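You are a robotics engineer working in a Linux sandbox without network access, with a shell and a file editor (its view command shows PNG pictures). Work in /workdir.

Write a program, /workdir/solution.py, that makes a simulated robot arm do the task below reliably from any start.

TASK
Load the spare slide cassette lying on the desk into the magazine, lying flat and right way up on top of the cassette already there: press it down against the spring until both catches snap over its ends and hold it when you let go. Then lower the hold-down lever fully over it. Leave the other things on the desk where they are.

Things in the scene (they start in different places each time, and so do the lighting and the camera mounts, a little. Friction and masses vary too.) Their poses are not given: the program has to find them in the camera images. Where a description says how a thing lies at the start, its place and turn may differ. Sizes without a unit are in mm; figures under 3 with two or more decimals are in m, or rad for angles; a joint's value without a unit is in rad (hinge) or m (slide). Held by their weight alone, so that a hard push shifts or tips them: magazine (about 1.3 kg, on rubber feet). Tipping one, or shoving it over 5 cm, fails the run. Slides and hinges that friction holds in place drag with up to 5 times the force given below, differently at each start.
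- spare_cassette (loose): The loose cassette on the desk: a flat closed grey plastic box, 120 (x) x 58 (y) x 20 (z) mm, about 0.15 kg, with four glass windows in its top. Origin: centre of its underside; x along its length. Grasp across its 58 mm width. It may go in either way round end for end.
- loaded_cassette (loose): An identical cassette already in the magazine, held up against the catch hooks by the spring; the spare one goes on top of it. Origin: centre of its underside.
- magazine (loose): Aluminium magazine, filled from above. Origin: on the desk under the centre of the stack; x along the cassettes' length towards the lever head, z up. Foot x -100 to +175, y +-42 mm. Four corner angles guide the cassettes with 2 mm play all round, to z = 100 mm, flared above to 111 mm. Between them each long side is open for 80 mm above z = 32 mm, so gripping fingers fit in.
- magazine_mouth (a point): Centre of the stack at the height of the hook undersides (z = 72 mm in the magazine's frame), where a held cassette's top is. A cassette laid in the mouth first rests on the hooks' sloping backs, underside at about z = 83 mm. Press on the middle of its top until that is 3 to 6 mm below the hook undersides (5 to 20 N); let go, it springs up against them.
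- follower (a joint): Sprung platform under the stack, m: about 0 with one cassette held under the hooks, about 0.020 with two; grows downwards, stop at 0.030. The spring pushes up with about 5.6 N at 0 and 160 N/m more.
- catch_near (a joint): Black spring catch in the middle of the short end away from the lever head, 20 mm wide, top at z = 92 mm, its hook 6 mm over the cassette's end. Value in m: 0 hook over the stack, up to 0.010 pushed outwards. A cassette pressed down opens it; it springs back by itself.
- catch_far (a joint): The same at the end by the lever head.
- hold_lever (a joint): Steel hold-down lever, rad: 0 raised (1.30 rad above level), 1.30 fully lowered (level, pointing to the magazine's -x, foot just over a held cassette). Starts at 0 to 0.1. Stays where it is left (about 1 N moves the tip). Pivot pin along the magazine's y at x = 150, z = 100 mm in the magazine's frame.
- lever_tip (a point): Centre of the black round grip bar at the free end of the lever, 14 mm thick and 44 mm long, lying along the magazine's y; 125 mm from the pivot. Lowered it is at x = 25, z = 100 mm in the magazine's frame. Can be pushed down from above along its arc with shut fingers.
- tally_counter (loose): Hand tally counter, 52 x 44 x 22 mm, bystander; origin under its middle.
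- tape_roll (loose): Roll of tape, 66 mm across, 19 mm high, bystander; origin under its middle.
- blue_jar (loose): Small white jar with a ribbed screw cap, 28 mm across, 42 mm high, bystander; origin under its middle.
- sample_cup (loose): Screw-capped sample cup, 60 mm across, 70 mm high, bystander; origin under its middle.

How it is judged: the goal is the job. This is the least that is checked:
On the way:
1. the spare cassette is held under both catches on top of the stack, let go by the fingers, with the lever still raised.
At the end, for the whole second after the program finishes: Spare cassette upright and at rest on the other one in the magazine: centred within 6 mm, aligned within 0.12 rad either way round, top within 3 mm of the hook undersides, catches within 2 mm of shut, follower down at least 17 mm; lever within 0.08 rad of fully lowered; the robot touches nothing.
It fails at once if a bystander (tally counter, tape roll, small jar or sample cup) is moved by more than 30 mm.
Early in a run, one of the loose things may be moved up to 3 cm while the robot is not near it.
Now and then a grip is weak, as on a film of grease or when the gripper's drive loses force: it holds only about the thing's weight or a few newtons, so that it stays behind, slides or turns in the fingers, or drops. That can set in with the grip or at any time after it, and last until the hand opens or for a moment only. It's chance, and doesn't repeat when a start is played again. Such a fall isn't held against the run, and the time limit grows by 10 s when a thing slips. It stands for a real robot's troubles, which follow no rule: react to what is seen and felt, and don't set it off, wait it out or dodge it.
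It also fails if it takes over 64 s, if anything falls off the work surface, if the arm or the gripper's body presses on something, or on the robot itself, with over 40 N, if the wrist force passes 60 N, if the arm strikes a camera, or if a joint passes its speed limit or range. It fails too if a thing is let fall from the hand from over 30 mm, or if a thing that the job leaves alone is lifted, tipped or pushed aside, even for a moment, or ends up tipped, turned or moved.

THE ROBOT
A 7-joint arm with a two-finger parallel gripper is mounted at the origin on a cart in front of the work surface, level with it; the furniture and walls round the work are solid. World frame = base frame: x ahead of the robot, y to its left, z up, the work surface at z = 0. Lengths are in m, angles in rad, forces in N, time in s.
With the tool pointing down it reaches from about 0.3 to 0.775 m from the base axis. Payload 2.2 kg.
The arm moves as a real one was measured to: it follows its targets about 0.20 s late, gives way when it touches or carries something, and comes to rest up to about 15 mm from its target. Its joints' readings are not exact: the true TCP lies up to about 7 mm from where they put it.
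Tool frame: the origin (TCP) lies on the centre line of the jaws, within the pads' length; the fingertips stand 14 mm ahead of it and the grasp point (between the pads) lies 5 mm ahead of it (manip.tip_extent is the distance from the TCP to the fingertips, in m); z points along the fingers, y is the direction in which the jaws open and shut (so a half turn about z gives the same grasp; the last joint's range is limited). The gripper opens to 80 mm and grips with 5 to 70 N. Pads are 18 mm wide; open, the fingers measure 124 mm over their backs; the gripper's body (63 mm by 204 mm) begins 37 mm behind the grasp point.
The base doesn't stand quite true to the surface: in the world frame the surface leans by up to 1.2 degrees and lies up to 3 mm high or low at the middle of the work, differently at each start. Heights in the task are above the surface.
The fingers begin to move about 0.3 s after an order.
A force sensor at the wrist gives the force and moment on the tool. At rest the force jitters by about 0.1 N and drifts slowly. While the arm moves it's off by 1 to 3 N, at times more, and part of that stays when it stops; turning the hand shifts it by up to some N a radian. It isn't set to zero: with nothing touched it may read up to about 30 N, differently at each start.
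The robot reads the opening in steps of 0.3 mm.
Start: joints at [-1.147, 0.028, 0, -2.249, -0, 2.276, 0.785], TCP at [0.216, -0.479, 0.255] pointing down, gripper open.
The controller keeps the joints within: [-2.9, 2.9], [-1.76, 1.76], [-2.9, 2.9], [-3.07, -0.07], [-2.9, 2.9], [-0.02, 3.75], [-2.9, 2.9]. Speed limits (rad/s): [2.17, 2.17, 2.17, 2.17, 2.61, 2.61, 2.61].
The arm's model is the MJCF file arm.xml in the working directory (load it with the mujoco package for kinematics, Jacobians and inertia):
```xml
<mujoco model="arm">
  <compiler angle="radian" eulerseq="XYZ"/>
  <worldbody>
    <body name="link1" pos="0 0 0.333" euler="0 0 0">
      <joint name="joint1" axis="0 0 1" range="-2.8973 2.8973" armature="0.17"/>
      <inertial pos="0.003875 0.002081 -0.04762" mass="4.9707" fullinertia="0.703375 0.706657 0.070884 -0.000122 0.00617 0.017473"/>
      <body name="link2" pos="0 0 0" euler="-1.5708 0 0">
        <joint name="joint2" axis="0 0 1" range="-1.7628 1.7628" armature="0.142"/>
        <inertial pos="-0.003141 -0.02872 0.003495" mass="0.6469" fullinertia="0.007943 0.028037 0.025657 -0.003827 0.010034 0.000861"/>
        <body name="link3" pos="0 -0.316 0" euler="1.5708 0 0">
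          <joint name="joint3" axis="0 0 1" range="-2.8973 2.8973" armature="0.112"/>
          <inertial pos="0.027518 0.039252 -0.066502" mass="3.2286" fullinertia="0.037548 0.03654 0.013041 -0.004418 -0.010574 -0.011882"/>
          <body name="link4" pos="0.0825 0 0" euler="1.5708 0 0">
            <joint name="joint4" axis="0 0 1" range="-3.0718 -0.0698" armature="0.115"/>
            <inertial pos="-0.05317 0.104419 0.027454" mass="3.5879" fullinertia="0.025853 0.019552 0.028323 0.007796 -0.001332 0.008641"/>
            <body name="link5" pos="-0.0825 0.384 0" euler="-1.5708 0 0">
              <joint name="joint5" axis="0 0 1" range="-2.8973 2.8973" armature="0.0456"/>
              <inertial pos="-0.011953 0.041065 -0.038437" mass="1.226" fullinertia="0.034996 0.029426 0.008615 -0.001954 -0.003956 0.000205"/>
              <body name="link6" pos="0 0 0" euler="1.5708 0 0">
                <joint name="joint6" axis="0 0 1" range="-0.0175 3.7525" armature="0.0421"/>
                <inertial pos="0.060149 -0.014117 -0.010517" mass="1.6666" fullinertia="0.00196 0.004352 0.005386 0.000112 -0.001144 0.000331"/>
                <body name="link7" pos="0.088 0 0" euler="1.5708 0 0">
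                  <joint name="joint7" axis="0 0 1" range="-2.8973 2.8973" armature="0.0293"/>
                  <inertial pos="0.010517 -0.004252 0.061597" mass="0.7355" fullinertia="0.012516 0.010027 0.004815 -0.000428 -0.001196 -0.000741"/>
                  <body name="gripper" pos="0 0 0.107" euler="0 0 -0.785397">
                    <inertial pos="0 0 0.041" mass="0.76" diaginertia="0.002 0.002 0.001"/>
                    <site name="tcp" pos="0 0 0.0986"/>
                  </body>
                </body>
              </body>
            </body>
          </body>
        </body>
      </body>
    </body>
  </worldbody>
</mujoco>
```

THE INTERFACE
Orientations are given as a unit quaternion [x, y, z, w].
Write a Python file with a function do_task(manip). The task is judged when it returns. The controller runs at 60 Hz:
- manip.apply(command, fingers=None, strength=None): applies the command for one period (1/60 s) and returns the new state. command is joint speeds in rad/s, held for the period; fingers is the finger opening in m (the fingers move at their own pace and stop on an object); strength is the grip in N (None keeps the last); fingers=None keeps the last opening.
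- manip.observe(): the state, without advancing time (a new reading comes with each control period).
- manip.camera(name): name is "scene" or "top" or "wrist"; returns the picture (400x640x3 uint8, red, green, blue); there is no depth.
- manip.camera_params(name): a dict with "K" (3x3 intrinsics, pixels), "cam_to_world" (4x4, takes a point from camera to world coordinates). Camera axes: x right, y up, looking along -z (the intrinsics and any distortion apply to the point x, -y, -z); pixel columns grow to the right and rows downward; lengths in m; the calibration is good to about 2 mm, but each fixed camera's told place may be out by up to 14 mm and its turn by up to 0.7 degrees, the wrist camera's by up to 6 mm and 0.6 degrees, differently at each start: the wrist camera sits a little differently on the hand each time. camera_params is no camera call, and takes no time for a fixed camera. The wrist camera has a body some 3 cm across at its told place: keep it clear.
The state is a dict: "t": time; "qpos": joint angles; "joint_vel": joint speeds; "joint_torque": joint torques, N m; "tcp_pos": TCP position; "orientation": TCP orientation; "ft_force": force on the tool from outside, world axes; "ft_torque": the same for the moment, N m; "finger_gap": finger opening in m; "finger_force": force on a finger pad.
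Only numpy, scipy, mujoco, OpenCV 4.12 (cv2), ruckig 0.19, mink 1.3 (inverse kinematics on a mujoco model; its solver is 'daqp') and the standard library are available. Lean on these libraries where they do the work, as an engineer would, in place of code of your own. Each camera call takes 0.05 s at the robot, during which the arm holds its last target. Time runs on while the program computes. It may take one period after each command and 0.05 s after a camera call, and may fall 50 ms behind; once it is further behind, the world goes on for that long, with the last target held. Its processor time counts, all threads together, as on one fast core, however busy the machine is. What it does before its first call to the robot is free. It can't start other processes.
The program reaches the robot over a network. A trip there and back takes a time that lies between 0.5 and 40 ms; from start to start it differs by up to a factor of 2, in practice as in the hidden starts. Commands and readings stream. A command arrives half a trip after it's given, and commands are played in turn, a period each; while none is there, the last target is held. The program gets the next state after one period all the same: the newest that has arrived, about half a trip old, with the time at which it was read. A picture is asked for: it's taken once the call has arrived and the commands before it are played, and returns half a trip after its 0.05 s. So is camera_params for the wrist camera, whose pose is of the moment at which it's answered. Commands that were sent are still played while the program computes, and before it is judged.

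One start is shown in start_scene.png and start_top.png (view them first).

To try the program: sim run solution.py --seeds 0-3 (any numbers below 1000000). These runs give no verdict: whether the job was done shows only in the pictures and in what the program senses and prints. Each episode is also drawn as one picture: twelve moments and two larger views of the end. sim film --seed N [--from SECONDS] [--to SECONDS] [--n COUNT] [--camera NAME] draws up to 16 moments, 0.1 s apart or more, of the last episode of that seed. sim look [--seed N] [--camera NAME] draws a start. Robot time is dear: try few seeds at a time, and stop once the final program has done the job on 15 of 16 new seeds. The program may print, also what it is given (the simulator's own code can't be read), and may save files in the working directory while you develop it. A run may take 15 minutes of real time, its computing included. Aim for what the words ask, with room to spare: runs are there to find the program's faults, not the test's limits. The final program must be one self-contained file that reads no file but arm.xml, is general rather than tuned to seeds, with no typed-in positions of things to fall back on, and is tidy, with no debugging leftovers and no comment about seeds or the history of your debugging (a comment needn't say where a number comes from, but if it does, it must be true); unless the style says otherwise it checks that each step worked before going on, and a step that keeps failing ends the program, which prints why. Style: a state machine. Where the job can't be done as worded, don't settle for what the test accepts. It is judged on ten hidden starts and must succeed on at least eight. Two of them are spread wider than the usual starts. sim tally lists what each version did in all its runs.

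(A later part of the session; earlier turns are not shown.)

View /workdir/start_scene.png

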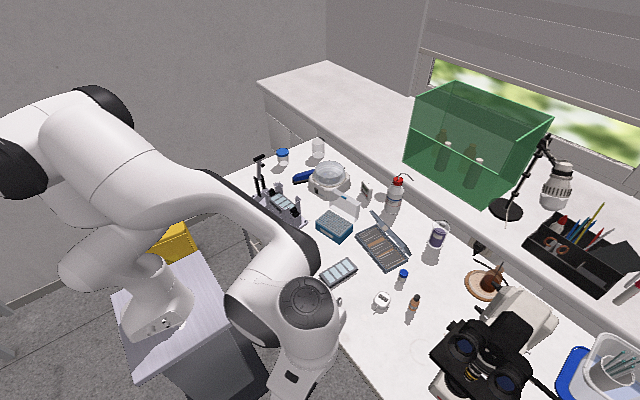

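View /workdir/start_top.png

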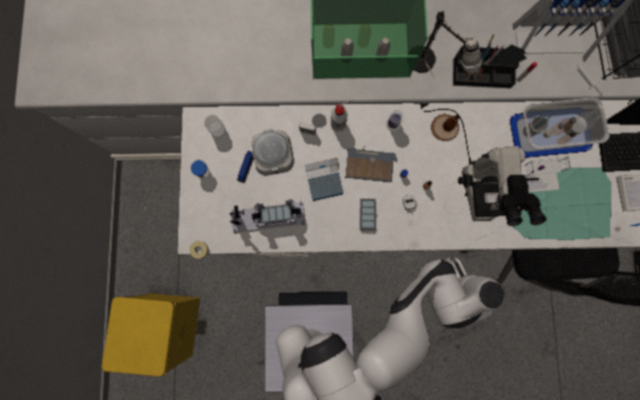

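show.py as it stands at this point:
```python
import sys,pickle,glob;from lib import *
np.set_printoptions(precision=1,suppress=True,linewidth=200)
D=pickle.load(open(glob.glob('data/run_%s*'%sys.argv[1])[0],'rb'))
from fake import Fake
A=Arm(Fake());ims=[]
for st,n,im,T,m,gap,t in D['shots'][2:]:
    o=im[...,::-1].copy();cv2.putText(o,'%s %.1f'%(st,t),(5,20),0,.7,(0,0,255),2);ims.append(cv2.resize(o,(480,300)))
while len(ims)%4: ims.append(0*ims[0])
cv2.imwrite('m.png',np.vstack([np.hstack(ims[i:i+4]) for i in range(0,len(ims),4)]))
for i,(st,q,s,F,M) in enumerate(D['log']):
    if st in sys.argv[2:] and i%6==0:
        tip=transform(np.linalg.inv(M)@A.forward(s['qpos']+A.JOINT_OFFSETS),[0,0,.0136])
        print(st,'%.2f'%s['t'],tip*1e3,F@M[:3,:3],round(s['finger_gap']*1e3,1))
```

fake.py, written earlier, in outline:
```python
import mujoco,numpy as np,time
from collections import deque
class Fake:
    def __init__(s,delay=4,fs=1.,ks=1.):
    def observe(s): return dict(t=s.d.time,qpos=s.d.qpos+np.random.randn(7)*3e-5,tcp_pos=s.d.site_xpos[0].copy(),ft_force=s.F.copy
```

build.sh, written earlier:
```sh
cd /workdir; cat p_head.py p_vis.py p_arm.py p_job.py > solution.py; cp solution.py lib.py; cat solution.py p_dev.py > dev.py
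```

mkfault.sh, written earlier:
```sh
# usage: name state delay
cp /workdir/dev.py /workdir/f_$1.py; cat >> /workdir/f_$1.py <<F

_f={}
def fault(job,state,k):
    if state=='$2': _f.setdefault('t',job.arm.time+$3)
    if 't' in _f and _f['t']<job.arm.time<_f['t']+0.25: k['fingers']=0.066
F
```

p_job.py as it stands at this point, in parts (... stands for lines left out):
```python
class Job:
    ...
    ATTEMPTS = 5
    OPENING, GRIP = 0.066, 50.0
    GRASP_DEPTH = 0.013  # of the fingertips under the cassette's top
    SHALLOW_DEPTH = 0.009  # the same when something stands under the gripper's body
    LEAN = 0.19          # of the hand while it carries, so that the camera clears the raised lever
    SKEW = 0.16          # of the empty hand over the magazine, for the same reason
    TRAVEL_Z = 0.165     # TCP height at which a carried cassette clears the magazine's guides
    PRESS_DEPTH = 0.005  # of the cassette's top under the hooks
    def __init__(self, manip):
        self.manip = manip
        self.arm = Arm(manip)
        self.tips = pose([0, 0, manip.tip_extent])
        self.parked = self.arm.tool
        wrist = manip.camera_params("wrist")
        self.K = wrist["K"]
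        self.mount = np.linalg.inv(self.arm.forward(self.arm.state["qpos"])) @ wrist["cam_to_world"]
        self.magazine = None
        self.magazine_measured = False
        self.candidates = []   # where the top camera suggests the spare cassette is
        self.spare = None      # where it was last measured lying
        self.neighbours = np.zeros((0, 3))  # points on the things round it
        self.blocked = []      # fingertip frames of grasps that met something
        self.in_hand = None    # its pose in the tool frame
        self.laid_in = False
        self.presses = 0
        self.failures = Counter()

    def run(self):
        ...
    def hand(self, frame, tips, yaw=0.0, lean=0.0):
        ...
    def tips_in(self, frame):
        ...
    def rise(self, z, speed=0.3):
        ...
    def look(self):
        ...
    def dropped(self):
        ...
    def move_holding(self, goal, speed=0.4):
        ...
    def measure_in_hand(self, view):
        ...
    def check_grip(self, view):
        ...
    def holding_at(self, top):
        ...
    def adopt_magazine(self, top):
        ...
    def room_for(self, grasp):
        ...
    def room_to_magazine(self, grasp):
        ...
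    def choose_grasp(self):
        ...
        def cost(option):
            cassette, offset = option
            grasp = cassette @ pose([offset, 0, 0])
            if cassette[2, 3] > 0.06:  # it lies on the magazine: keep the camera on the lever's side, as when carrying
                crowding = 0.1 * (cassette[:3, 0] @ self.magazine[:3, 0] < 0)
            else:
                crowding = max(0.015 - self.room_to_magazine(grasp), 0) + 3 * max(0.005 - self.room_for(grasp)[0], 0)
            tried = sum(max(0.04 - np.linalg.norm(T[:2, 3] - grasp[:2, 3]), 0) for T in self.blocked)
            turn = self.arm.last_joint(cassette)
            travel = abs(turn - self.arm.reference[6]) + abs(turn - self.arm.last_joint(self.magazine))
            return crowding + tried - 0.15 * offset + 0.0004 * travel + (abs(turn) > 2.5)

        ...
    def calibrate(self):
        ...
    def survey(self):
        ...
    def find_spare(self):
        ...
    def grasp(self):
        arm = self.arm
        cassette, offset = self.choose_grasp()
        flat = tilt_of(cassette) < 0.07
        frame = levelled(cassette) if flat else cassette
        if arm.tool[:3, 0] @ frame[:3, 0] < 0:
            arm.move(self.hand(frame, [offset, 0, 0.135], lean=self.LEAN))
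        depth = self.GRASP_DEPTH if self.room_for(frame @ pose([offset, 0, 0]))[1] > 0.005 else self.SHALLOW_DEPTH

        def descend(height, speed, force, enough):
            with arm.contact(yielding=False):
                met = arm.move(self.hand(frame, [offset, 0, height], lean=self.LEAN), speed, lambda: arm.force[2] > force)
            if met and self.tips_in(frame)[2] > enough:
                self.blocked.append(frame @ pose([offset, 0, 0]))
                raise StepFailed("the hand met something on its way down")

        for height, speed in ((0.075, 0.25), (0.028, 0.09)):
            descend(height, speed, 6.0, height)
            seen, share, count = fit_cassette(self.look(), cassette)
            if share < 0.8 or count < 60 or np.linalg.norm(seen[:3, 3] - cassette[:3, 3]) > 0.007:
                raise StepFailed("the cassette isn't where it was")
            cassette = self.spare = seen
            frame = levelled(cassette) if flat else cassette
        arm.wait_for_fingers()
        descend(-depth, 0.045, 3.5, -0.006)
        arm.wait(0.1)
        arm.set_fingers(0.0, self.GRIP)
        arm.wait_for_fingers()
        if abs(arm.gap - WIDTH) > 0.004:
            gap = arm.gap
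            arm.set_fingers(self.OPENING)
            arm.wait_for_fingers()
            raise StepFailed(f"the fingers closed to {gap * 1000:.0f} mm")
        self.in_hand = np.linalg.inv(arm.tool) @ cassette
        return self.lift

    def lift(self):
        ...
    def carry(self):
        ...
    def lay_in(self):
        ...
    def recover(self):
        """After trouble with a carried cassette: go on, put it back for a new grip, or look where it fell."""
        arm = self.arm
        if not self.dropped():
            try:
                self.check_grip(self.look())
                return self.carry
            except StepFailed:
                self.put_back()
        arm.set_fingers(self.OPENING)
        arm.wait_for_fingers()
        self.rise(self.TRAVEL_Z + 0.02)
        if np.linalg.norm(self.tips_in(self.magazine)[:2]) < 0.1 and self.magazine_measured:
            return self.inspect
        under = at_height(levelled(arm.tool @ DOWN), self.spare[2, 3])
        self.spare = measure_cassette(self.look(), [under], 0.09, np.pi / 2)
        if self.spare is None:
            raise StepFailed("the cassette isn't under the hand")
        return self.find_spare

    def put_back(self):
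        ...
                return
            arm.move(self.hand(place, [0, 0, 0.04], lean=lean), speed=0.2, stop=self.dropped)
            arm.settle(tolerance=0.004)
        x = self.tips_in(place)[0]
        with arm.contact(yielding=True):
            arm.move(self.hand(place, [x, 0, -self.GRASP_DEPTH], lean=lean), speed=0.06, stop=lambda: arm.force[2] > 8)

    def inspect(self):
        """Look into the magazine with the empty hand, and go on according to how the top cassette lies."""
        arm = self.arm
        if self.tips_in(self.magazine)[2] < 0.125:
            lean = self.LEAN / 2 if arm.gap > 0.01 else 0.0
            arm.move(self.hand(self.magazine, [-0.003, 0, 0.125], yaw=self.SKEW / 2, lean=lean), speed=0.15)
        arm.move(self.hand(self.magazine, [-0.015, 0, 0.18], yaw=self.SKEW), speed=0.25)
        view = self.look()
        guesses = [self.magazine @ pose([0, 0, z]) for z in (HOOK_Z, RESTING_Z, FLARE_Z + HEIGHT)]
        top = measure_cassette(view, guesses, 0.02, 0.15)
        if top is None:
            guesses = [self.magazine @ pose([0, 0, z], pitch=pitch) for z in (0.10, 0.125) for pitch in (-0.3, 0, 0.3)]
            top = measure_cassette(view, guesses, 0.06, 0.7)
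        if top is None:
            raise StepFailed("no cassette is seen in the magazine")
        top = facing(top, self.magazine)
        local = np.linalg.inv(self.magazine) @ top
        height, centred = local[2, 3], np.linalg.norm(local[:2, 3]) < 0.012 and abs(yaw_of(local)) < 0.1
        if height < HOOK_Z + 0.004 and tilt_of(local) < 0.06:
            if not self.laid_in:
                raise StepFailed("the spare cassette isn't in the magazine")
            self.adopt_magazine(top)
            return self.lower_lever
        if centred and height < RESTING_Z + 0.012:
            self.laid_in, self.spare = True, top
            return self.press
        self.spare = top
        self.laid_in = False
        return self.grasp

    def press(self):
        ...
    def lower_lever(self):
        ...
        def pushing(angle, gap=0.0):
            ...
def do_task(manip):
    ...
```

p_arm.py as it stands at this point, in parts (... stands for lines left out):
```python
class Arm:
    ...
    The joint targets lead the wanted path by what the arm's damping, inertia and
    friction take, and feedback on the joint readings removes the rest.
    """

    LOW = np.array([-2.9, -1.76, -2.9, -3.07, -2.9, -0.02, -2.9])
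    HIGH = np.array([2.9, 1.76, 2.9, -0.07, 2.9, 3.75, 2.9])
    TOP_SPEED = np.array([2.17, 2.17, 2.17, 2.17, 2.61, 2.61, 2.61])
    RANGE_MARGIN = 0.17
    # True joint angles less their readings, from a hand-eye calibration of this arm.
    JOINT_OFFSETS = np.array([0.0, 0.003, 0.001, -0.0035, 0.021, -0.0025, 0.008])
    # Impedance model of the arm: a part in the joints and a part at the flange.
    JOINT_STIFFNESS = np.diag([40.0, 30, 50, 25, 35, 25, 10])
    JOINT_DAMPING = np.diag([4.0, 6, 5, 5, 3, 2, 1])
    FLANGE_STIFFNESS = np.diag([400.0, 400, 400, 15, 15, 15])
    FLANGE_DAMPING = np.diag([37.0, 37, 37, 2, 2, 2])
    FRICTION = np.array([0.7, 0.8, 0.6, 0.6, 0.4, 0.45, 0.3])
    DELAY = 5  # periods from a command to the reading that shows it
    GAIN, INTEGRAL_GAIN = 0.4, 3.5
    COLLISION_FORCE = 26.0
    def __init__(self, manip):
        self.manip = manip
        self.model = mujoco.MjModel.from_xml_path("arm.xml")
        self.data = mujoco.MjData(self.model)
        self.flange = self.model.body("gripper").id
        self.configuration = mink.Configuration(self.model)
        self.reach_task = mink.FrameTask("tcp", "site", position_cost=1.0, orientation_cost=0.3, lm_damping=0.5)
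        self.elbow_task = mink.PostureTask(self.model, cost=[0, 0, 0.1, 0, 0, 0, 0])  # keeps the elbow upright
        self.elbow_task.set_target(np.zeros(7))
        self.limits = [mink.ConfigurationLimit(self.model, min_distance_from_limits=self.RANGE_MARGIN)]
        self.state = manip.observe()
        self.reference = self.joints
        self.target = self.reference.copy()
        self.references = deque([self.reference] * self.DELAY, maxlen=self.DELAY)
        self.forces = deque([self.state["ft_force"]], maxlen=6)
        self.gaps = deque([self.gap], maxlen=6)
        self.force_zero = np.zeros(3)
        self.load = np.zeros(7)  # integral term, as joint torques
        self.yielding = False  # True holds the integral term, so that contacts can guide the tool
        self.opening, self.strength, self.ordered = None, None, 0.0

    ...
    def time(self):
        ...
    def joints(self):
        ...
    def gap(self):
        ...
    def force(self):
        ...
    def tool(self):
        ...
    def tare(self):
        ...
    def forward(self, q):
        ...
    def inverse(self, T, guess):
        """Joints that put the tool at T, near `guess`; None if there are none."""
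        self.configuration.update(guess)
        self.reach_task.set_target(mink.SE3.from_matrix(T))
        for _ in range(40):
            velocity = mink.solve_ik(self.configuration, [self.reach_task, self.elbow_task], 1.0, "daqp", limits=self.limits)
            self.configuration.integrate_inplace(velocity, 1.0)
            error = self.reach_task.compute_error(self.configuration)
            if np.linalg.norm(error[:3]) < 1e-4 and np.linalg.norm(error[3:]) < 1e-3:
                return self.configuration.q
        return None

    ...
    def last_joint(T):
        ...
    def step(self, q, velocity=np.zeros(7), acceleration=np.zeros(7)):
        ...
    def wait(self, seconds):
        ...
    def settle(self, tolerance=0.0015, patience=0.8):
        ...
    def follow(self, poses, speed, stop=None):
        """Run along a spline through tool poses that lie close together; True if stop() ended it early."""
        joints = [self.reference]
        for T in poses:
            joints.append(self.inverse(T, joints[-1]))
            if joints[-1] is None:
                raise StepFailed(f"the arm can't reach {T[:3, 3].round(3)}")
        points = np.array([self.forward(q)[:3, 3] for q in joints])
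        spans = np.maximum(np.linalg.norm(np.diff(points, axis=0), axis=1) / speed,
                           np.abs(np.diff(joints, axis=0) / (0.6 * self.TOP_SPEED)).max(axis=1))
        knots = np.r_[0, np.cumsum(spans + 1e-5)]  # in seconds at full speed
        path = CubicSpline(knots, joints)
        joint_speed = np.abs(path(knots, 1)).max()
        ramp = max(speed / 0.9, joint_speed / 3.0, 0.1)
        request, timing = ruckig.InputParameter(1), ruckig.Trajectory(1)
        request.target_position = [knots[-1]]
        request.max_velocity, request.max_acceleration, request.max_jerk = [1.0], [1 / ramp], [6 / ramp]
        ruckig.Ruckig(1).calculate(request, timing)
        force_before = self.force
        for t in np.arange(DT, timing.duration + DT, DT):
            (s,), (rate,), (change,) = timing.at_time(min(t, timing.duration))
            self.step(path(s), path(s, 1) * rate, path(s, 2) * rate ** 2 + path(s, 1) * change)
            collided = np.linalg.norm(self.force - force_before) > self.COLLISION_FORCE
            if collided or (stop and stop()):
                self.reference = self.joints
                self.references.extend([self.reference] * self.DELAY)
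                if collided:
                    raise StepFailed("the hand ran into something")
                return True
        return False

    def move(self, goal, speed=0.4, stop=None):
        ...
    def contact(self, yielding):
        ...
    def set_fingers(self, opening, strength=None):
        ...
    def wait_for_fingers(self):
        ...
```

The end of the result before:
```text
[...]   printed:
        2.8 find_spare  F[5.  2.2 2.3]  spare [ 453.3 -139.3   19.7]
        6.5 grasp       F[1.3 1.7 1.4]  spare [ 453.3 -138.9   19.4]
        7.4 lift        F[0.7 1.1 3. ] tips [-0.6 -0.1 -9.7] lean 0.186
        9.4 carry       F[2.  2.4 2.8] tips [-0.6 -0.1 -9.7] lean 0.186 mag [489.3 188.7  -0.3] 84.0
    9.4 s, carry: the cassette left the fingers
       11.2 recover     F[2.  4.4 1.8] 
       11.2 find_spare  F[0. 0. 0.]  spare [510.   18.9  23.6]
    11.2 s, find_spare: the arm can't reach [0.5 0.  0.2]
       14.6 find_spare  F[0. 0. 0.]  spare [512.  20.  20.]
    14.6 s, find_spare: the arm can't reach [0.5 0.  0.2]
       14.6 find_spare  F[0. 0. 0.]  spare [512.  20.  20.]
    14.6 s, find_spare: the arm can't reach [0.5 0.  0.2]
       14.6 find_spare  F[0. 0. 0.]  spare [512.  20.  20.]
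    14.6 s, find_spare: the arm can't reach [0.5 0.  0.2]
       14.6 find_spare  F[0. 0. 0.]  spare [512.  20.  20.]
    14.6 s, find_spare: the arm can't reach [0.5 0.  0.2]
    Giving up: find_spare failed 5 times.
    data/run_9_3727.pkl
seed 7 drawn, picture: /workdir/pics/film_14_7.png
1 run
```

```bash
cd /workdir; python show.py 9_; python - <<'E'
import pickle,glob;from lib import *
from fake import Fake
np.set_printoptions(precision=3,suppress=True,linewidth=200)
D=pickle.load(open(glob.glob('data/run_9_*')[0],'rb'));print([(s[0],s[1],round(s[6],1)) for s in D['shots']])
s=[s for s in D['shots'] if s[0]=='recover'][0];v=View(s[2],D['K'],s[3]@s[4]);T=measure_cassette(v,[at_height(levelled(s[3]@DOWN),.02)],.09,np.pi/2);print(T)
j=Job.__new__(Job);a=j.arm=Arm(Fake());j.tips=pose([0,0,.0136]);j.magazine=D['log'][-1][4];j.blocked=[];j.neighbours=np.zeros((0,3));j.spare=T
a.reference=[l[1] for l in D['log'] if l[0]=='recover'][-1];print(a.reference);c,o=j.choose_grasp();print(yaw_of(c),o,a.last_joint(c))
E
```

View /workdir/m.png

```text
[('calibrate', 'wrist', 0.0), ('survey', 'top', 0.0), ('find_spare', 'wrist', 2.7), ('grasp', 'wrist', 3.6), ('grasp', 'wrist', 4.6), ('lift', 'wrist', 7.3), ('recover', 'wrist', 11.2), ('survey', 'top', 14.6), ('survey', 'top', 14.6), ('survey', 'top', 14.6), ('survey', 'top', 14.6)]
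[[ 0.105 -0.995 -0.001  0.51 ]
 [ 0.994  0.105 -0.01   0.019]
 [ 0.01   0.     1.     0.024]
 [ 0.     0.     0.     1.   ]]
[ 0.148  0.195  0.    -2.244  0.282  2.459 -0.758]
-1.6757011395623902 0 2.4981162871970906
```

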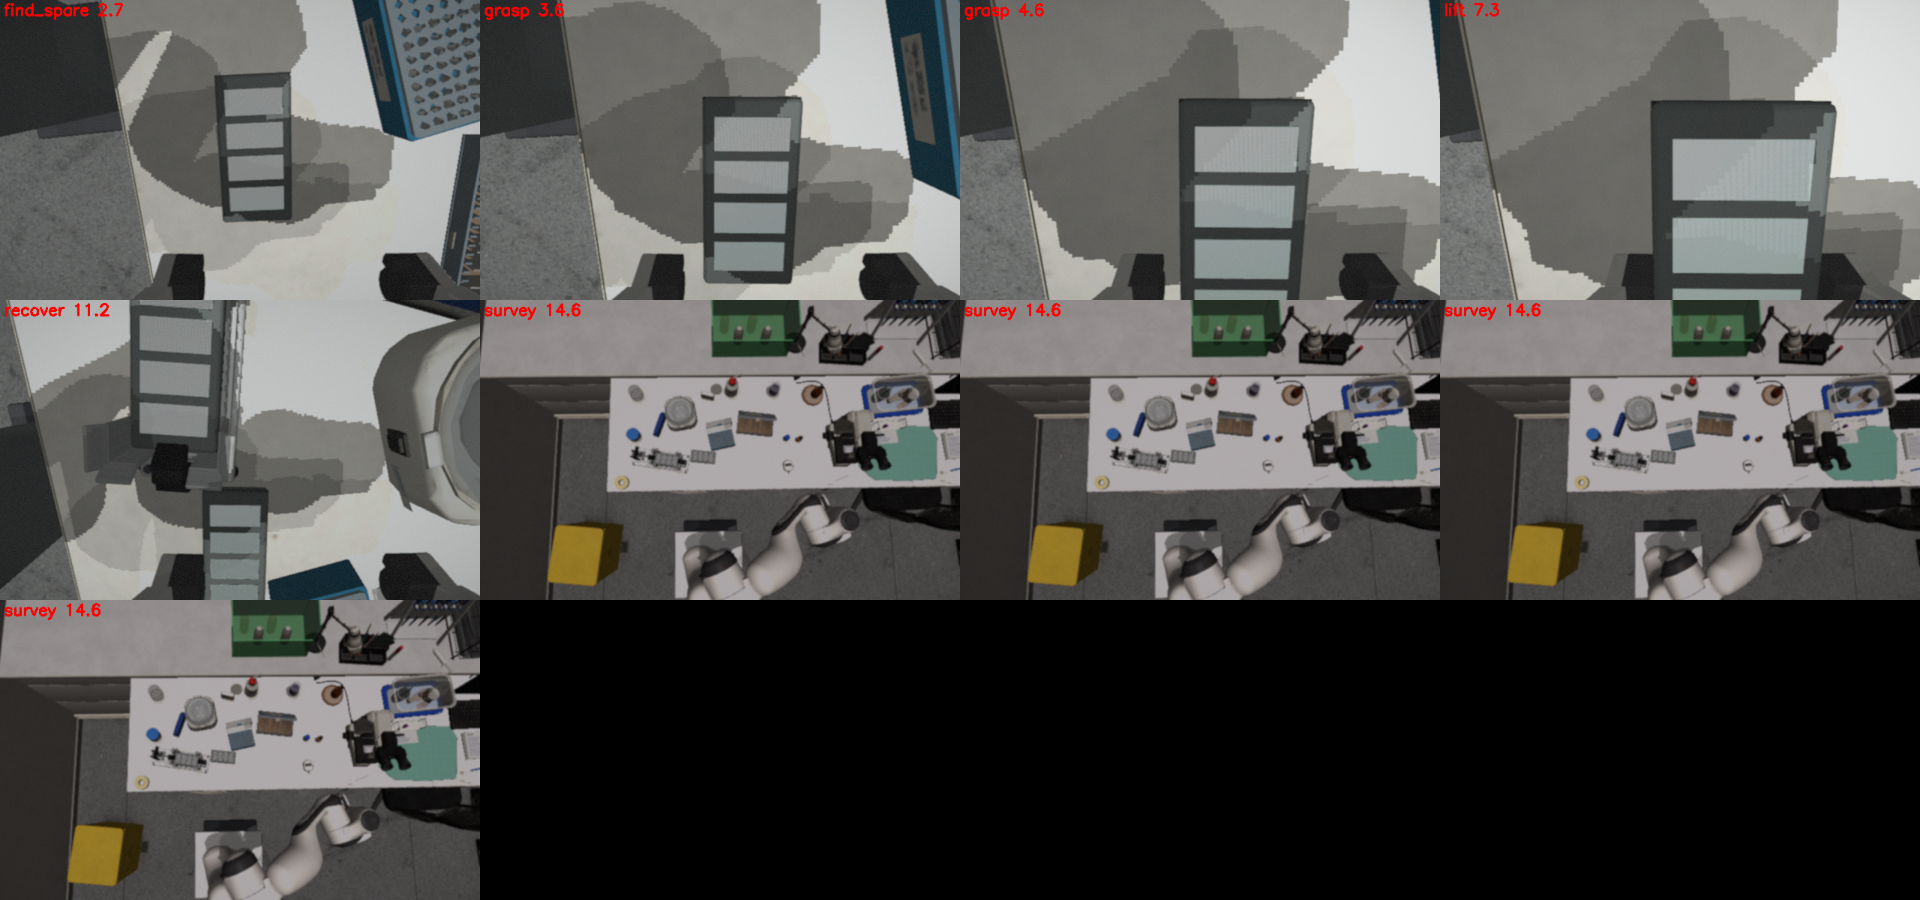

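```bash
cd /workdir; python - <<'E'
s=open('p_job.py').read()
s=s.replace("(abs(turn) > 2.5)","(abs(turn) > 2.3)")
s=s.replace("        self.in_hand = None ","        self.taken_from = None  # the grasp frame at which it last left the desk\n        self.in_hand = None ")
s=s.replace('''        self.in_hand = np.linalg.inv(arm.tool) @ cassette
''','''        self.in_hand = np.linalg.inv(arm.tool) @ cassette
        if cassette[2, 3] < HOOK_Z:
            self.taken_from = levelled(cassette) @ pose([offset, 0, 0])
''').replace("if cassette[2, 3] > 0.06:","if cassette[2, 3] > HOOK_Z:")
a=s.index("        if np.linalg.norm(self.tips_in(self.magazine)[:2]) < 0.1 and");b=s.index("    def inspect")
s=s[:a]+'''        under = at_height(levelled(arm.tool @ DOWN), self.taken_from[2, 3])
        self.spare = measure_cassette(self.look(), [under], 0.1, np.pi / 2)
        if self.spare is not None and self.spare[2, 3] < HOOK_Z - 0.02:
            return self.find_spare
        if np.linalg.norm(self.tips_in(self.magazine)[:2]) < 0.13:
            return self.inspect
        raise StepFailed("the cassette isn't under the hand")

    def put_back(self):
        """Set the held cassette down where it was picked up, as level as the hand can hold it."""
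        arm, place = self.arm, self.taken_from
        lean = np.clip(np.arcsin((np.linalg.inv(self.in_hand) @ self.tips)[0, 2]), -0.3, 0.6)
        if np.linalg.norm(self.tips_in(place)[:2]) > 0.02:
            self.rise(self.TRAVEL_Z)
            if arm.move(self.hand(place, [0, 0, 0.13], lean=lean), stop=self.dropped):
                return
        with arm.contact(yielding=True):
            arm.move(self.hand(place, [0, 0, -self.SHALLOW_DEPTH], lean=lean), 0.07, lambda: arm.force[2] > 6)

'''+s[b:]
a=s.index("        if height < HOOK_Z + 0.004");b=s.index("    def press")
s=s[:a]+'''        if not self.laid_in and height < HOOK_Z + HEIGHT / 2:
            self.adopt_magazine(top)
            raise StepFailed("the spare cassette isn't in the magazine")
        if height < HOOK_Z + 0.003 and tilt_of(local) < 0.06:
            self.adopt_magazine(top)
            return self.lower_lever
        self.spare, self.laid_in = top, centred and height < RESTING_Z + 0.012
        return self.press if self.laid_in else self.grasp

'''+s[b:]
open('p_job.py','w').write(s)
E
sh build.sh; sh mkfault.sh a carry 1.2; sh mkfault.sh b lay_in -0.1;  sh mkfault.sh c lay_in 1.2; sh mkfault.sh d lift 0.0
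sim run f_a.py --seeds 7; sim run f_b.py --seeds 8; sim run f_c.py --seeds 15;  sim run f_d.py --seeds 23
```

```text
seed 7: ran (42.09 s, 0.47 s of it while the program computed)
  peaks (forces smoothed over 0.04 s; joint_speed as a share of its limit): {'wrist_N': 14.27, 'joint_speed': 0.6}
  printed:
        2.8 find_spare  F[5.  3.  2.5]  spare [ 453.3 -139.3   19.7]
        3.7 grasp       F[1.1 1.7 1.3]  spare [ 453.3 -139.3   19.7]
    3.7 s, grasp: the cassette isn't where it was
        5.4 find_spare  F[1.4 1.7 1.7]  spare [ 439.4 -146.8   19.8]
        9.1 grasp       F[1.1 0.8 1.9]  spare [ 439.3 -146.3   19.3]
       10.0 lift        F[0.7 1.1 2.4] tips [-0.7 -0.1 -9.5] lean 0.184
       11.9 carry       F[1.9 2.8 2.7] tips [-0.7 -0.1 -9.5] lean 0.184 mag [489.3 188.7  -0.3] 84.0
    11.9 s, carry: the cassette left the fingers
       13.8 recover     F[3.5 4.8 1.5] 
       15.1 find_spare  F[1.1 1.9 1.3]  spare [506.5  17.1  22.6]
       18.8 grasp       F[ 3.4  1.1 10.2]  spare [507.   17.1  23.3]
       19.7 lift        F[2.2 0.6 5.6] tips [ 0.4 -0.1 -7. ] lean 0.188
       22.0 carry       F[1.5 2.4 2.2] tips [ 0.5  0.  -6.9] lean 0.188 mag [489.8 188.7   5.2] 81.0
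       25.6 lay_in      F[1.6 2.4 5.6] tips [ 0.5 -0.  -7. ] lean 0.188 minz 90.0
       27.4 inspect     F[0.8 1.1 1.4]  mag [489.8 188.7   5.2] 81.0 spare [489.7 188.6 105.5]
       31.0 press       F[1.4 2.6 8.5]  minz 68.1
       32.6 inspect     F[2.3 1.7 6.8]  mag [490.5 189.4   5.6] 81.6 spare [489.7 188.6 105.5]
       40.7 lower_lever F[ 5.2  5.2 14.9]  minz 106.5
    Done after 40.7 s.
    data/run_10_3809.pkl
seed 7 drawn, picture: /workdir/pics/film_15_7.png
1 run
seed 8: ran (36.33 s, 0.46 s of it while the program computed)
  peaks (forces smoothed over 0.04 s; joint_speed as a share of its limit): {'wrist_N': 22.16, 'joint_speed': 0.6}
  printed:
        2.2 find_spare  F[7.2 2.8 1.4]  spare [ 446.2 -173.3   20.2]
        6.2 grasp       F[1.6 0.8 1.3]  spare [ 446.  -172.8   20.8]
        7.3 lift        F[0.7 0.9 1.9] tips [  0.2  -0.1 -13.6] lean 0.201
       10.2 carry       F[2.4 6.6 2.2] tips [  0.2  -0.1 -13.5] lean 0.204 mag [443.1 173.9   0.4] 99.7
       10.9 lay_in      F[2.1 1.1 1.9] tips [  0.2  -0.1 -13.5] lean 0.204 minz 132.5
    10.9 s, lay_in: the cassette left the fingers
       12.7 recover     F[5.3 2.2 3. ] 
       14.0 find_spare  F[1.7 2.2 1. ]  spare [534.1 162.8  19.8]
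       15.4 grasp       F[2.6 0.7 8.2]  spare [533.8 162.7  19.7]
    15.4 s, grasp: the hand met something on its way down
       19.9 find_spare  F[ 8.2  8.2 12.1]  spare [532.3 163.   19.3]
       21.9 grasp       F[1.1 1.  1.9]  spare [533.3 162.5  19.7]
    21.9 s, grasp: the arm can't reach [0.5 0.2 0. ]
       23.2 find_spare  F[1.  1.1 2.3]  spare [532.5 162.7  19.6]
       25.2 grasp       F[1.3 1.2 2.2]  spare [533.2 162.6  19.7]
    25.2 s, grasp: the arm can't reach [0.5 0.2 0. ]
       26.6 find_spare  F[0.7 1.1 2.5]  spare [532.5 162.7  19.4]
       29.0 grasp       F[1.2 1.  4.3]  spare [533.5 162.6  20.3]
    29.0 s, grasp: the hand met something on its way down
       33.5 find_spare  F[6.3 6.8 6. ]  spare [534.  162.7  19.9]
       35.0 grasp       F[3.3 1.  8.3]  spare [534.1 162.8  19.9]
    35.0 s, grasp: the hand met something on its way down
    Giving up: grasp failed 5 times.
    data/run_11_3830.pkl
seed 8 drawn, picture: /workdir/pics/film_16_8.png
1 run
seed 15: ran (30.94 s, 0.33 s of it while the program computed)
  peaks (forces smoothed over 0.04 s; joint_speed as a share of its limit): {'wrist_N': 13.73, 'joint_speed': 0.6}
  printed:
        2.3 find_spare  F[2.2 2.2 2.2]  spare [ 417.2 -243.7   13.2]
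        6.4 grasp       F[1.2 1.1 1.5]  spare [ 417.2 -244.9   13.8]
        7.5 lift        F[1.  0.9 2.7] tips [ 1.  -0.  -8.3] lean 0.220
       11.3 carry       F[3.4 3.5 1.8] tips [ 0.9 -0.1 -8.3] lean 0.219 mag [442.2 253.3   2.2] 74.4
       14.6 lay_in      F[1.8 1.8 2.2] tips [ 1.  -0.1 -8.3] lean 0.219 minz 129.4
       15.8 inspect     F[1.5 1.  1.9]  mag [442.2 253.3   2.2] 74.4 spare [441.8 252.5  97. ]
       19.5 press       F[1.3 1.1 6.1]  minz 67.7
       21.1 inspect     F[2.2 1.4 3.5]  mag [441.7 253.1   2. ] 74.1 spare [441.8 252.5  97. ]
       29.6 lower_lever F[ 3.4  4.  14.7]  minz 107.0
    Done after 29.6 s.
    data/run_12_3849.pkl
seed 15 drawn, picture: /workdir/pics/film_17_15.png
1 run
seed 23: ran (38.06 s, 0.47 s of it while the program computed)
  peaks (forces smoothed over 0.04 s; joint_speed as a share of its limit): {'wrist_N': 13.08, 'joint_speed': 0.6}
  printed:
        2.8 find_spare  F[8.3 4.  1.4]  spare [ 447.8 -332.4   25.6]
        6.5 grasp       F[1.2 1.2 1.5]  spare [ 447.8 -332.1   25.9]
        7.5 lift        F[0.9 0.8 2.7] tips [ 0.2 -0.1 -9.6] lean 0.210
    7.5 s, lift: the cassette isn't in the fingers as it should be
        9.9 recover     F[1.5 0.9 2.2] 
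       11.0 find_spare  F[0.9 0.9 1.1]  spare [ 451.9 -334.1   25.4]
       14.9 grasp       F[1.3 1.1 2.2]  spare [ 451.6 -333.3   26. ]
       15.8 lift        F[0.9 0.4 2.7] tips [-0.  -0.1 -9.5] lean 0.210
       18.3 carry       F[1.4 2.5 2.3] tips [ 0.  -0.1 -9.5] lean 0.209 mag [433.3  30.7   1.8] 76.4
       22.0 lay_in      F[1.6 1.8 3.6] tips [ 0.  -0.2 -9.6] lean 0.210 minz 91.6
       23.9 inspect     F[1.1 2.  1.5]  mag [433.3  30.7   1.8] 76.4 spare [432.9  31.3 104.3]
       27.6 press       F[2.  2.1 7.1]  minz 67.8
       29.2 inspect     F[3.2 1.6 4.7]  mag [433.6  31.3   2.1] 76.3 spare [432.9  31.3 104.3]
       36.7 lower_lever F[ 6.2  2.4 12.9]  minz 105.7
    Done after 36.7 s.
    data/run_13_3870.pkl
seed 23 drawn, picture: /workdir/pics/film_18_23.png
1 run
```

```bash
cd /workdir; python - <<'E'
import pickle,glob;from lib import *
o=[]
for r,i in (('11_',1),('12_',0),('13_',0),('10_',1),('10_',2),('7_',0)):
    D=pickle.load(open(glob.glob('data/run_%s*'%r)[0],'rb'));s=[s for s in D['shots'] if s[0]=='find_spare'][i];v=View(s[2],D['K'],s[3]@s[4])
    for side in (-1,1): v.hide(s[3],[-.01,side*.031,-.03],[.011,side*.055,.013])
    T=measure_cassette(v,[at_height(levelled(s[3]@DOWN),.02)],.07,.3);x=s[2][...,::-1].copy()
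    for p in v.project(coloured_things(v,T)): cv2.circle(x,tuple(p.round().astype(int)),1,(0,0,255),-1)
    p=v.project(transform(T,[[-.04,-.102,0],[.024,-.102,0],[.024,.102,0],[-.04,.102,0]]));cv2.polylines(x,[p.round().astype('i4')],True,(0,255,0));o.append(x)
cv2.imwrite('m.png',np.vstack([np.hstack(o[:3]),np.hstack(o[3:])]))
E
```

View /workdir/m.png

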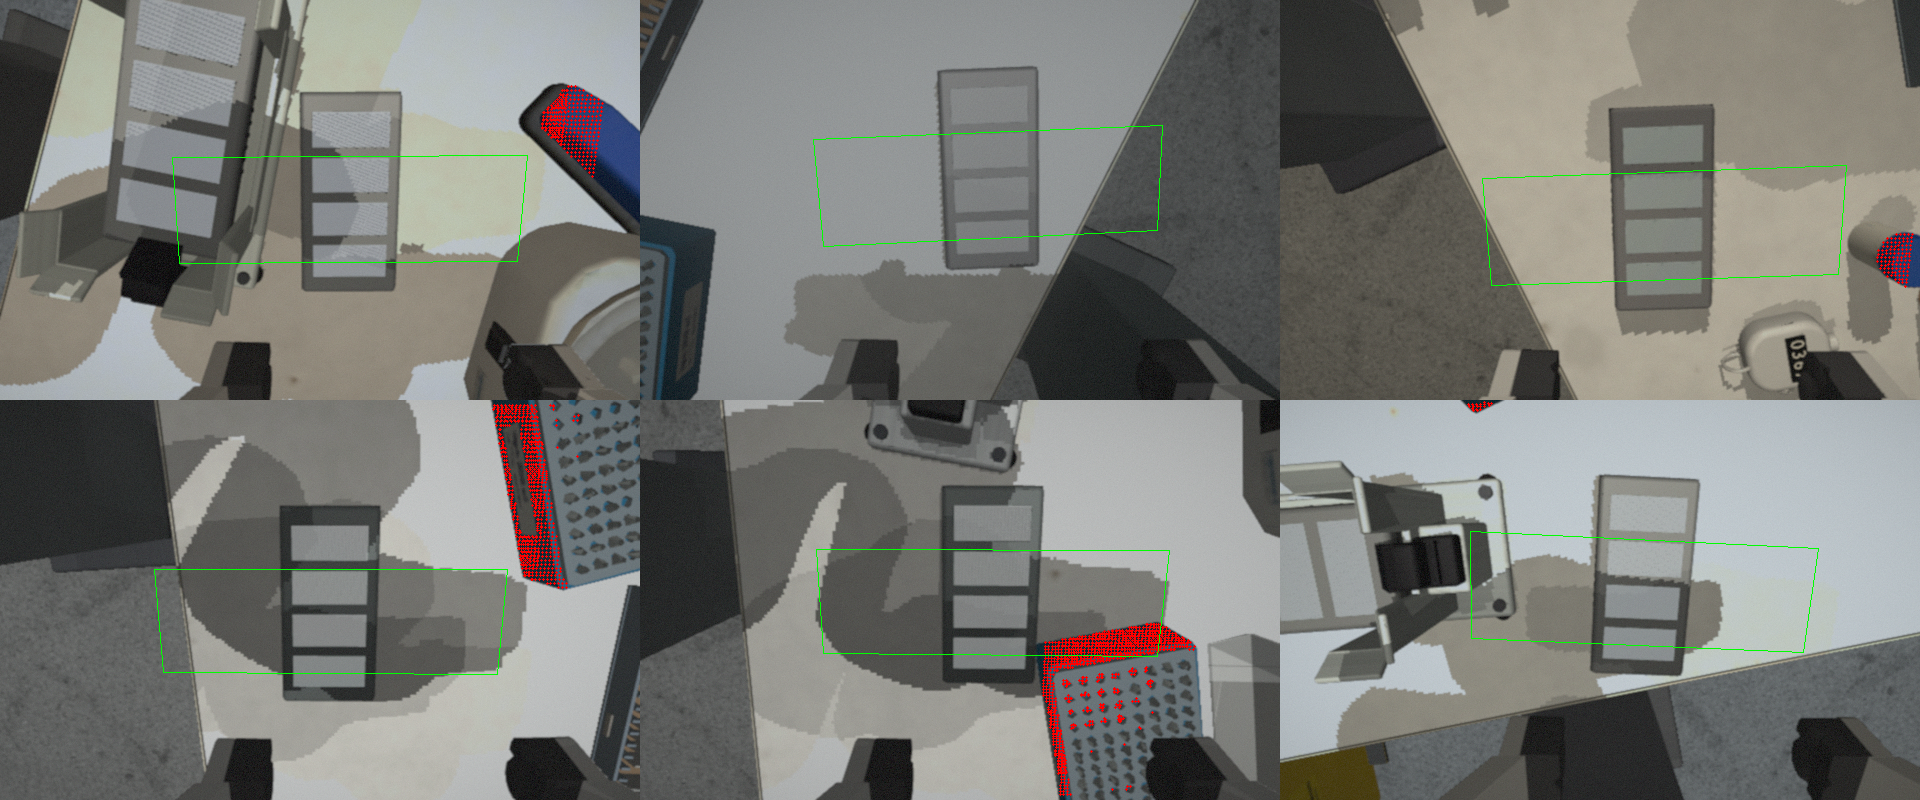

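```bash
cd /workdir; python show.py 12_ grasp lift | awk '$2>5' | awk '{print $1,$2,$5,$6,$NF}' | tr '\n' ';'; cat > t8.py <<'E'
from lib import *
from fake import Fake
import sys,time
np.set_printoptions(precision=2,suppress=True,linewidth=200)
rng=np.random.default_rng(1);bad=0;Q=[];T=[];V=[];C=[]
class KArm(Arm):
    def step(s,q,velocity=np.zeros(7),acceleration=np.zeros(7)):
        s.reference=q;s.state=dict(s.state,qpos=q-s.JOINT_OFFSETS,t=s.time+DT);Q.append(q);V.append(velocity)
for k in range(150):
    j=Job.__new__(Job);a=j.arm=KArm(Fake());j.tips=pose([0,0,.0136]);j.blocked=[];j.neighbours=np.zeros((0,3))
    j.magazine=pose([rng.uniform(.37,.56),rng.uniform(-.04,.32),0],np.radians(rng.uniform(62,118)))
    j.spare=pose([rng.uniform(.34,.58),rng.uniform(-.43,min(-.03,j.magazine[1,3]-.2)),.02],rng.uniform(0,7));st='spare'
    try:
        c,o=j.choose_grasp()
        if k%3==0 and abs(a.last_joint(c@pose(yaw=np.pi)))<2.3: c=c@pose(yaw=np.pi)
        for z,sp in ((.135,.45),(.075,.25),(.028,.09),(-.013,.045)): a.move(j.hand(c,[o,0,z],lean=.19),sp)
        j.in_hand=np.linalg.inv(a.tool)@c;j.rise(.155);st='carry'
        for p in ([-.045,-.07,.16],[0,0,.14],[0,0,.10]): a.move(j.holding_at(p))
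        st='press'
        for z in (.18,.067,.18): a.move(j.hand(j.magazine,[0,0,z],yaw=.16))
        st='lever';t=a.time;j.lower_lever()
    except StepFailed as e:
        if 'missed' not in str(e): bad+=1;print(st,e,j.spare[:2,3],j.magazine[:2,3],np.degrees(yaw_of(j.magazine)).round(),a.last_joint(c).round(2),a.reference)
    T.append(a.time)
print(bad,np.min(Q,0),np.max(Q,0),(abs(np.array(V))/Arm.TOP_SPEED).max(0),np.mean(T),np.max(T))
E
echo; python t8.py | tail -25
python - <<'E'
s=open('/workdir/p_arm.py').read()
s=s.replace('''        self.elbow_task = mink.PostureTask(self.model, cost=[0, 0, 0.1, 0, 0, 0, 0])  # keeps the elbow upright
        self.elbow_task.set_target(np.zeros(7))
''','''        # The spare freedom keeps the elbow nearly upright and the forearm nearly untwisted.
        self.posture_task = mink.PostureTask(self.model, cost=[0, 0, 0.003, 0, 0.002, 0, 0])
        self.posture_task.set_target(np.zeros(7))
''').replace("self.elbow_task]","self.posture_task]").replace("< 1e-4 and np.linalg.norm(error[3:]) < 1e-3:","< 1e-4 and np.linalg.norm(error[3:]) < 1e-3 and abs(velocity).max() < 0.002:")
open('/workdir/p_arm.py','w').write(s)
E
sh build.sh; echo NEW; python t8.py | tail -25
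```

```text
grasp 5.02 36.8] [ 66.0;grasp 5.12 32.1] [-0.1 66.0;grasp 5.22 27.5] [ 66.0;grasp 5.32 23.1] [ 66.0;grasp 5.42 18.7] [ 66.0;grasp 5.52 14.2] [ 66.0;grasp 5.62 10.2] [ 66.0;grasp 5.72 8.1] [ 66.0;grasp 5.82 7.7] [ 66.0;grasp 5.92 7.7] [ 66.0;grasp 6.02 7.7] [ 66.0;grasp 6.12 7.7] [ 66.0;grasp 6.22 7.7] [ 60.4;grasp 6.32 7.6] [0. 57.6;lift 6.42 7.7] [0. 57.6;lift 6.52 7.7] [-0. 57.6;lift 6.62 8.6] [ 57.9;lift 6.72 12.5] [ 57.9;lift 6.82 18.2] [ 57.6;lift 6.92 23.6] [ 57.6;lift 7.02 27. ] 57.6;lift 7.12 28.9] [ 57.6;lift 7.22 31. ] 57.6;lift 7.32 32.9] [-0.1 57.6;lift 7.42 33.8] [ 57.6;
spare the arm can't reach [ 0.36 -0.09  0.04] [ 0.36 -0.09] [0.52 0.14] 75.0 1.53 [-0.41  0.2   0.   -2.74 -1.19  3.03  2.55]
spare the arm can't reach [ 0.38 -0.1   0.02] [ 0.38 -0.1 ] [0.49 0.26] 114.0 1.38 [-0.42  0.23  0.   -2.7  -1.15  3.05  2.36]
spare the arm can't reach [ 0.35 -0.11  0.18] [ 0.38 -0.04] [0.46 0.29] 66.0 0.57 [-1.15  0.03  0.   -2.25  0.02  2.27  0.79]
3 [-1.15 -0.49 -0.   -2.9  -1.19  1.01 -2.31] [ 1.07  1.01  0.01 -0.73  1.86  3.35  2.6 ] [0.53 0.54 0.05 0.62 0.74 0.57 0.61] 18.981222222222403 20.983333333333423
NEW
spare the arm can't reach [ 0.35 -0.11  0.18] [ 0.38 -0.04] [0.46 0.29] 66.0 0.57 [-1.15  0.03  0.   -2.25  0.02  2.27  0.79]
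1 [-1.17 -0.49 -0.57 -2.9  -1.06  1.02 -2.31] [ 1.14  1.01  0.64 -0.74  0.8   3.38  2.46] [0.7  0.54 0.68 0.62 0.9  0.57 0.67] 19.129111111111296 22.416666666666675
```

```bash
cd /workdir; python - <<'E'
s=open('p_arm.py').read()
s=s.replace("RANGE_MARGIN = 0.17","RANGE_MARGIN = 0.09")
s=s.replace('''        joint_speed = np.abs(path(knots, 1)).max()
        ramp = max(speed / 0.9, joint_speed / 3.0, 0.1)
''','''        joint_speeds = np.abs(path(np.linspace(0, knots[-1], 60), 1)).max(axis=0)
        pace = min(1.0, 0.62 / max((joint_speeds / self.TOP_SPEED).max(), 1e-6))
        ramp = max(speed / 0.9, joint_speeds.max() / 3.0, 0.1)  # seconds to reach full speed
''').replace("= [1.0], [1 / ramp]","= [pace], [1 / ramp]")
open('p_arm.py','w').write(s)
s=open('p_job.py').read()
s=s.replace('''        flat = tilt_of(cassette) < 0.07
''','''        if cassette[2, 3] < HOOK_Z and self.room_to_magazine(cassette @ pose([offset, 0, 0])) < -0.02:
            raise StepFailed("the cassette lies too close to the magazine for the hand to fit")
        flat = tilt_of(cassette) < 0.07
''')
open('p_job.py','w').write(s)
E
sh build.sh; python t8.py | tail -25; sim run dev.py --seeds 100-107 2>&1 | grep -v drawn
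```

```text
0 [-1.17 -0.49 -0.57 -2.92 -1.06  1.02 -2.31] [ 1.14  1.01  0.64 -0.74  0.8   3.39  2.46] [0.61 0.53 0.61 0.61 0.62 0.56 0.61] 19.314444444444632 23.433333333333284
seed 100: ran (31.65 s, 0.33 s of it while the program computed)
  peaks (forces smoothed over 0.04 s; joint_speed as a share of its limit): {'wrist_N': 15.36, 'joint_speed': 0.6}
  printed:
        2.3 find_spare  F[2.1 1.9 1.8]  spare [ 395.3 -254.    21.6]
        6.1 grasp       F[0.9 1.  1.9]  spare [ 395.7 -253.7   21.6]
        7.2 lift        F[1.2 0.8 2. ] tips [ -0.2   0.2 -13.7] lean 0.190
       11.2 carry       F[3.1 5.5 2.3] tips [ -0.3   0.1 -13.6] lean 0.191 mag [472.6 207.3   0.6] 74.1
       14.9 lay_in      F[1.7 1.4 2.8] tips [ -0.2   0.1 -13.6] lean 0.192 minz 86.8
       16.6 inspect     F[1.3 1.1 1.6]  mag [472.6 207.3   0.6] 74.1 spare [471.6 207.7 103.3]
       20.3 press       F[2.  1.2 9.8]  minz 68.0
       21.9 inspect     F[1.2 1.5 6.7]  mag [472.1 207.9   0.3] 73.6 spare [471.6 207.7 103.3]
       30.3 lower_lever F[ 5.7  5.1 14.5]  minz 106.2
    Done after 30.3 s.
    data/run_16_3991.pkl
seed 101: ran (38.55 s, 0.52 s of it while the program computed)
  peaks (forces smoothed over 0.04 s; joint_speed as a share of its limit): {'wrist_N': 13.12, 'joint_speed': 0.6}
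  printed:
        2.2 find_spare  F[2.2 2.4 1.8]  spare [ 494.9 -262.8   19.1]
        6.0 grasp       F[1.4 1.  1.7]  spare [ 495.  -263.2   19.4]
        6.4 lift        F[3.  0.9 2.2] tips [  0.1   0.  -13.3] lean 0.185
    6.4 s, lift: the cassette left the fingers
        8.9 recover     F[2.6 2.2 2.4] 
       10.0 find_spare  F[1.3 0.9 0.7]  spare [ 470.6 -261.4   19. ]
       13.8 grasp       F[1.  1.  2.3]  spare [ 471.  -262.    19.5]
       14.7 lift        F[0.7 0.6 3.6] tips [  0.7  -0.1 -12. ] lean 0.184
       18.8 carry       F[2.9 5.8 2.1] tips [  0.5  -0.4 -12.2] lean 0.182 mag [465.5  -3.1  -2.9] 93.5
       22.5 lay_in      F[2.1 1.8 2.3] tips [  0.5  -0.4 -12.2] lean 0.182 minz 89.3
       24.1 inspect     F[1.3 0.9 1.6]  mag [465.5  -3.1  -2.9] 93.5 spare [463.8  -2.1  99.6]
       27.8 press       F[1.8 1.8 6.3]  minz 67.8
       29.5 inspect     F[3.4 1.  3.7]  mag [464.2  -1.8  -2.8] 93.7 spare [463.8  -2.1  99.6]
       37.2 lower_lever F[ 4.2  4.2 15. ]  minz 105.9
    Done after 37.2 s.
    data/run_17_3993.pkl
seed 102: ran (29.59 s, 0.32 s of it while the program computed)
  peaks (forces smoothed over 0.04 s; joint_speed as a share of its limit): {'wrist_N': 12.66, 'joint_speed': 0.57}
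  printed:
        2.1 find_spare  F[1.9 1.8 1.7]  spare [ 456.7 -360.3   14.7]
        5.9 grasp       F[1.  1.  2.1]  spare [ 456.5 -359.7   14.4]
        6.8 lift        F[0.8 0.6 3.3] tips [  0.5  -0.2 -13.4] lean 0.197
       10.0 carry       F[1.8 2.6 2.4] tips [  1.   -0.1 -10.1] lean 0.211 mag [454.6 161.9   0.5] 83.4
       13.6 lay_in      F[1.3 1.8 2.6] tips [  1.   -0.1 -10.1] lean 0.212 minz 90.8
       15.5 inspect     F[1.5 1.2 1.5]  mag [454.6 161.9   0.5] 83.4 spare [454.  162.3 103.2]
       19.1 press       F[1.8 1.9 6.6]  minz 68.1
       20.7 inspect     F[2.2 1.4 6.8]  mag [455.4 163.3   0.5] 83.2 spare [454.  162.3 103.2]
       28.2 lower_lever F[ 4.6  2.8 13.1]  minz 107.2
    Done after 28.2 s.
    data/run_15_3995.pkl
seed 103: ran (30.34 s, 0.39 s of it while the program computed)
  peaks (forces smoothed over 0.04 s; joint_speed as a share of its limit): {'wrist_N': 11.33, 'joint_speed': 0.6}
  printed:
        3.0 find_spare  F[3.5 3.4 2. ]  spare [ 396.2 -325.5   16.6]
        6.8 grasp       F[0.7 1.  2.1]  spare [ 396.1 -325.3   16.5]
        7.7 lift        F[0.7 1.1 2. ] tips [  0.7  -0.1 -12.9] lean 0.197
       10.7 carry       F[2.7 2.7 2.5] tips [ 1.2 -0.1 -9.6] lean 0.204 mag [482.  104.5  -2. ] 102.3
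       14.4 lay_in      F[2.  1.4 3.8] tips [ 1.2 -0.2 -9.6] lean 0.205 minz 90.9
       16.1 inspect     F[1.3 1.1 1.9]  mag [482.  104.5  -2. ] 102.3 spare [481.2 104.6 100.3]
       19.8 press       F[2.1 1.2 7.3]  minz 67.7
       21.5 inspect     F[2.2 1.  6.8]  mag [481.2 104.6  -2.4] 102.3 spare [481.2 104.6 100.3]
       29.0 lower_lever F[ 4.7  2.5 12.1]  minz 106.8
    Done after 29.0 s.
    data/run_14_3998.pkl
seed 104: ran (30.05 s, 0.37 s of it while the program computed)
  peaks (forces smoothed over 0.04 s; joint_speed as a share of its limit): {'wrist_N': 12.59, 'joint_speed': 0.55}
  printed:
        2.0 find_spare  F[1.9 3.2 2.2]  spare [ 435.  -214.9   18.4]
        6.0 grasp       F[1.5 1.3 1.4]  spare [ 434.3 -214.8   18.5]
        7.0 lift        F[1.  0.8 3.5] tips [  0.5  -0.1 -13.5] lean 0.200
       10.1 carry       F[1.6 3.2 2.3] tips [  0.4  -0.2 -13.5] lean 0.200 mag [441.4 153.9   2.8] 77.2
       13.8 lay_in      F[2.  1.6 2.2] tips [  0.5  -0.1 -13.5] lean 0.198 minz 88.3
       15.7 inspect     F[1.3 1.  1.5]  mag [441.4 153.9   2.8] 77.2 spare [440.2 154.2 105.6]
       19.3 press       F[1.3 1.5 6.1]  minz 67.8
       20.9 inspect     F[1.5 1.6 6.1]  mag [441.5 155.2   3. ] 76.9 spare [440.2 154.2 105.6]
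       28.7 lower_lever F[ 4.8  3.  12.7]  minz 106.2
    Done after 28.7 s.
    data/run_19_4035.pkl
seed 105: ran (30.0 s, 0.3 s of it while the program computed)
  peaks (forces smoothed over 0.04 s; joint_speed as a share of its limit): {'wrist_N': 14.01, 'joint_speed': 0.61}
  printed:
        2.2 find_spare  F[3.8 1.9 2.1]  spare [ 503.5 -191.9   23.1]
        5.9 grasp       F[1.  1.4 1.5]  spare [ 503.3 -192.3   23.5]
        6.9 lift        F[0.8 0.8 3. ] tips [ 0.4 -0.1 -9.7] lean 0.205
        9.9 carry       F[3.8 6.4 2.2] tips [ 0.4 -0.1 -9.4] lean 0.197 mag [481.3 243.8   3.5] 90.8
       13.7 lay_in      F[2.1 1.3 2.4] tips [ 0.5 -0.1 -9.5] lean 0.203 minz 91.7
       15.4 inspect     F[1.1 1.1 1.7]  mag [481.3 243.8   3.5] 90.8 spare [479.9 244.6 106.2]
       19.0 press       F[1.4 1.6 6.7]  minz 68.0
       20.6 inspect     F[1.5 2.3 6.8]  mag [481.  245.    2.9] 90.3 spare [479.9 244.6 106.2]
       28.7 lower_lever F[ 6.7  6.6 14.4]  minz 106.9
    Done after 28.7 s.
    data/run_18_4038.pkl
seed 106: ran (29.92 s, 0.34 s of it while the program computed)
  peaks (forces smoothed over 0.04 s; joint_speed as a share of its limit): {'wrist_N': 12.44, 'joint_speed': 0.6}
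  printed:
        2.2 find_spare  F[3.3 2.7 2.4]  spare [ 499.2 -333.9   16. ]
        6.0 grasp       F[1.3 1.2 1.8]  spare [ 499.2 -334.6   16.4]
        6.9 lift        F[0.8 0.6 2.8] tips [  0.2   0.  -13. ] lean 0.178
        9.9 carry       F[2.2 3.5 3. ] tips [  0.1  -0.  -13. ] lean 0.180 mag [446.8  78.9   1.1] 88.7
       13.6 lay_in      F[1.6 1.6 3.4] tips [  0.2   0.  -13. ] lean 0.181 minz 88.1
       15.4 inspect     F[1.7 1.8 1.7]  mag [446.8  78.9   1.1] 88.7 spare [445.2  78.6 103.1]
       19.5 press       F[2.7 0.9 6.5]  minz 68.0
       21.1 inspect     F[3.4 1.4 5. ]  mag [445.1  78.9   0.3] 88.7 spare [445.2  78.6 103.1]
       28.6 lower_lever F[ 6.   2.4 14.1]  minz 107.1
    Done after 28.6 s.
    data/run_20_4051.pkl
seed 107: ran (29.55 s, 0.29 s of it while the program computed)
  peaks (forces smoothed over 0.04 s; joint_speed as a share of its limit): {'wrist_N': 14.34, 'joint_speed': 0.6}
  printed:
        2.6 find_spare  F[2.2 5.5 2. ]  spare [ 407.1 -167.    20.8]
        6.4 grasp       F[1.6 1.4 1.7]  spare [ 407.2 -168.1   20.7]
        7.4 lift        F[0.8 0.9 3.2] tips [  0.4  -0.2 -13.8] lean 0.200
        9.8 carry       F[1.8 2.2 2.2] tips [  0.4  -0.2 -13.8] lean 0.201 mag [442.5  30.5   0.5] 98.5
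       13.4 lay_in      F[2.  1.2 2.9] tips [  0.4  -0.2 -13.8] lean 0.201 minz 87.6
       15.3 inspect     F[0.8 1.3 2.1]  mag [442.5  30.5   0.5] 98.5 spare [441.   31.1 102.7]
       18.9 press       F[1.9 1.6 5.8]  minz 67.4
       20.6 inspect     F[2.2 1.7 3.9]  mag [440.6  31.3  -0.3] 98.2 spare [441.   31.1 102.7]
       28.2 lower_lever F[ 6.4  3.2 15.9]  minz 106.6
    Done after 28.2 s.
    data/run_21_4059.pkl
8 run
```

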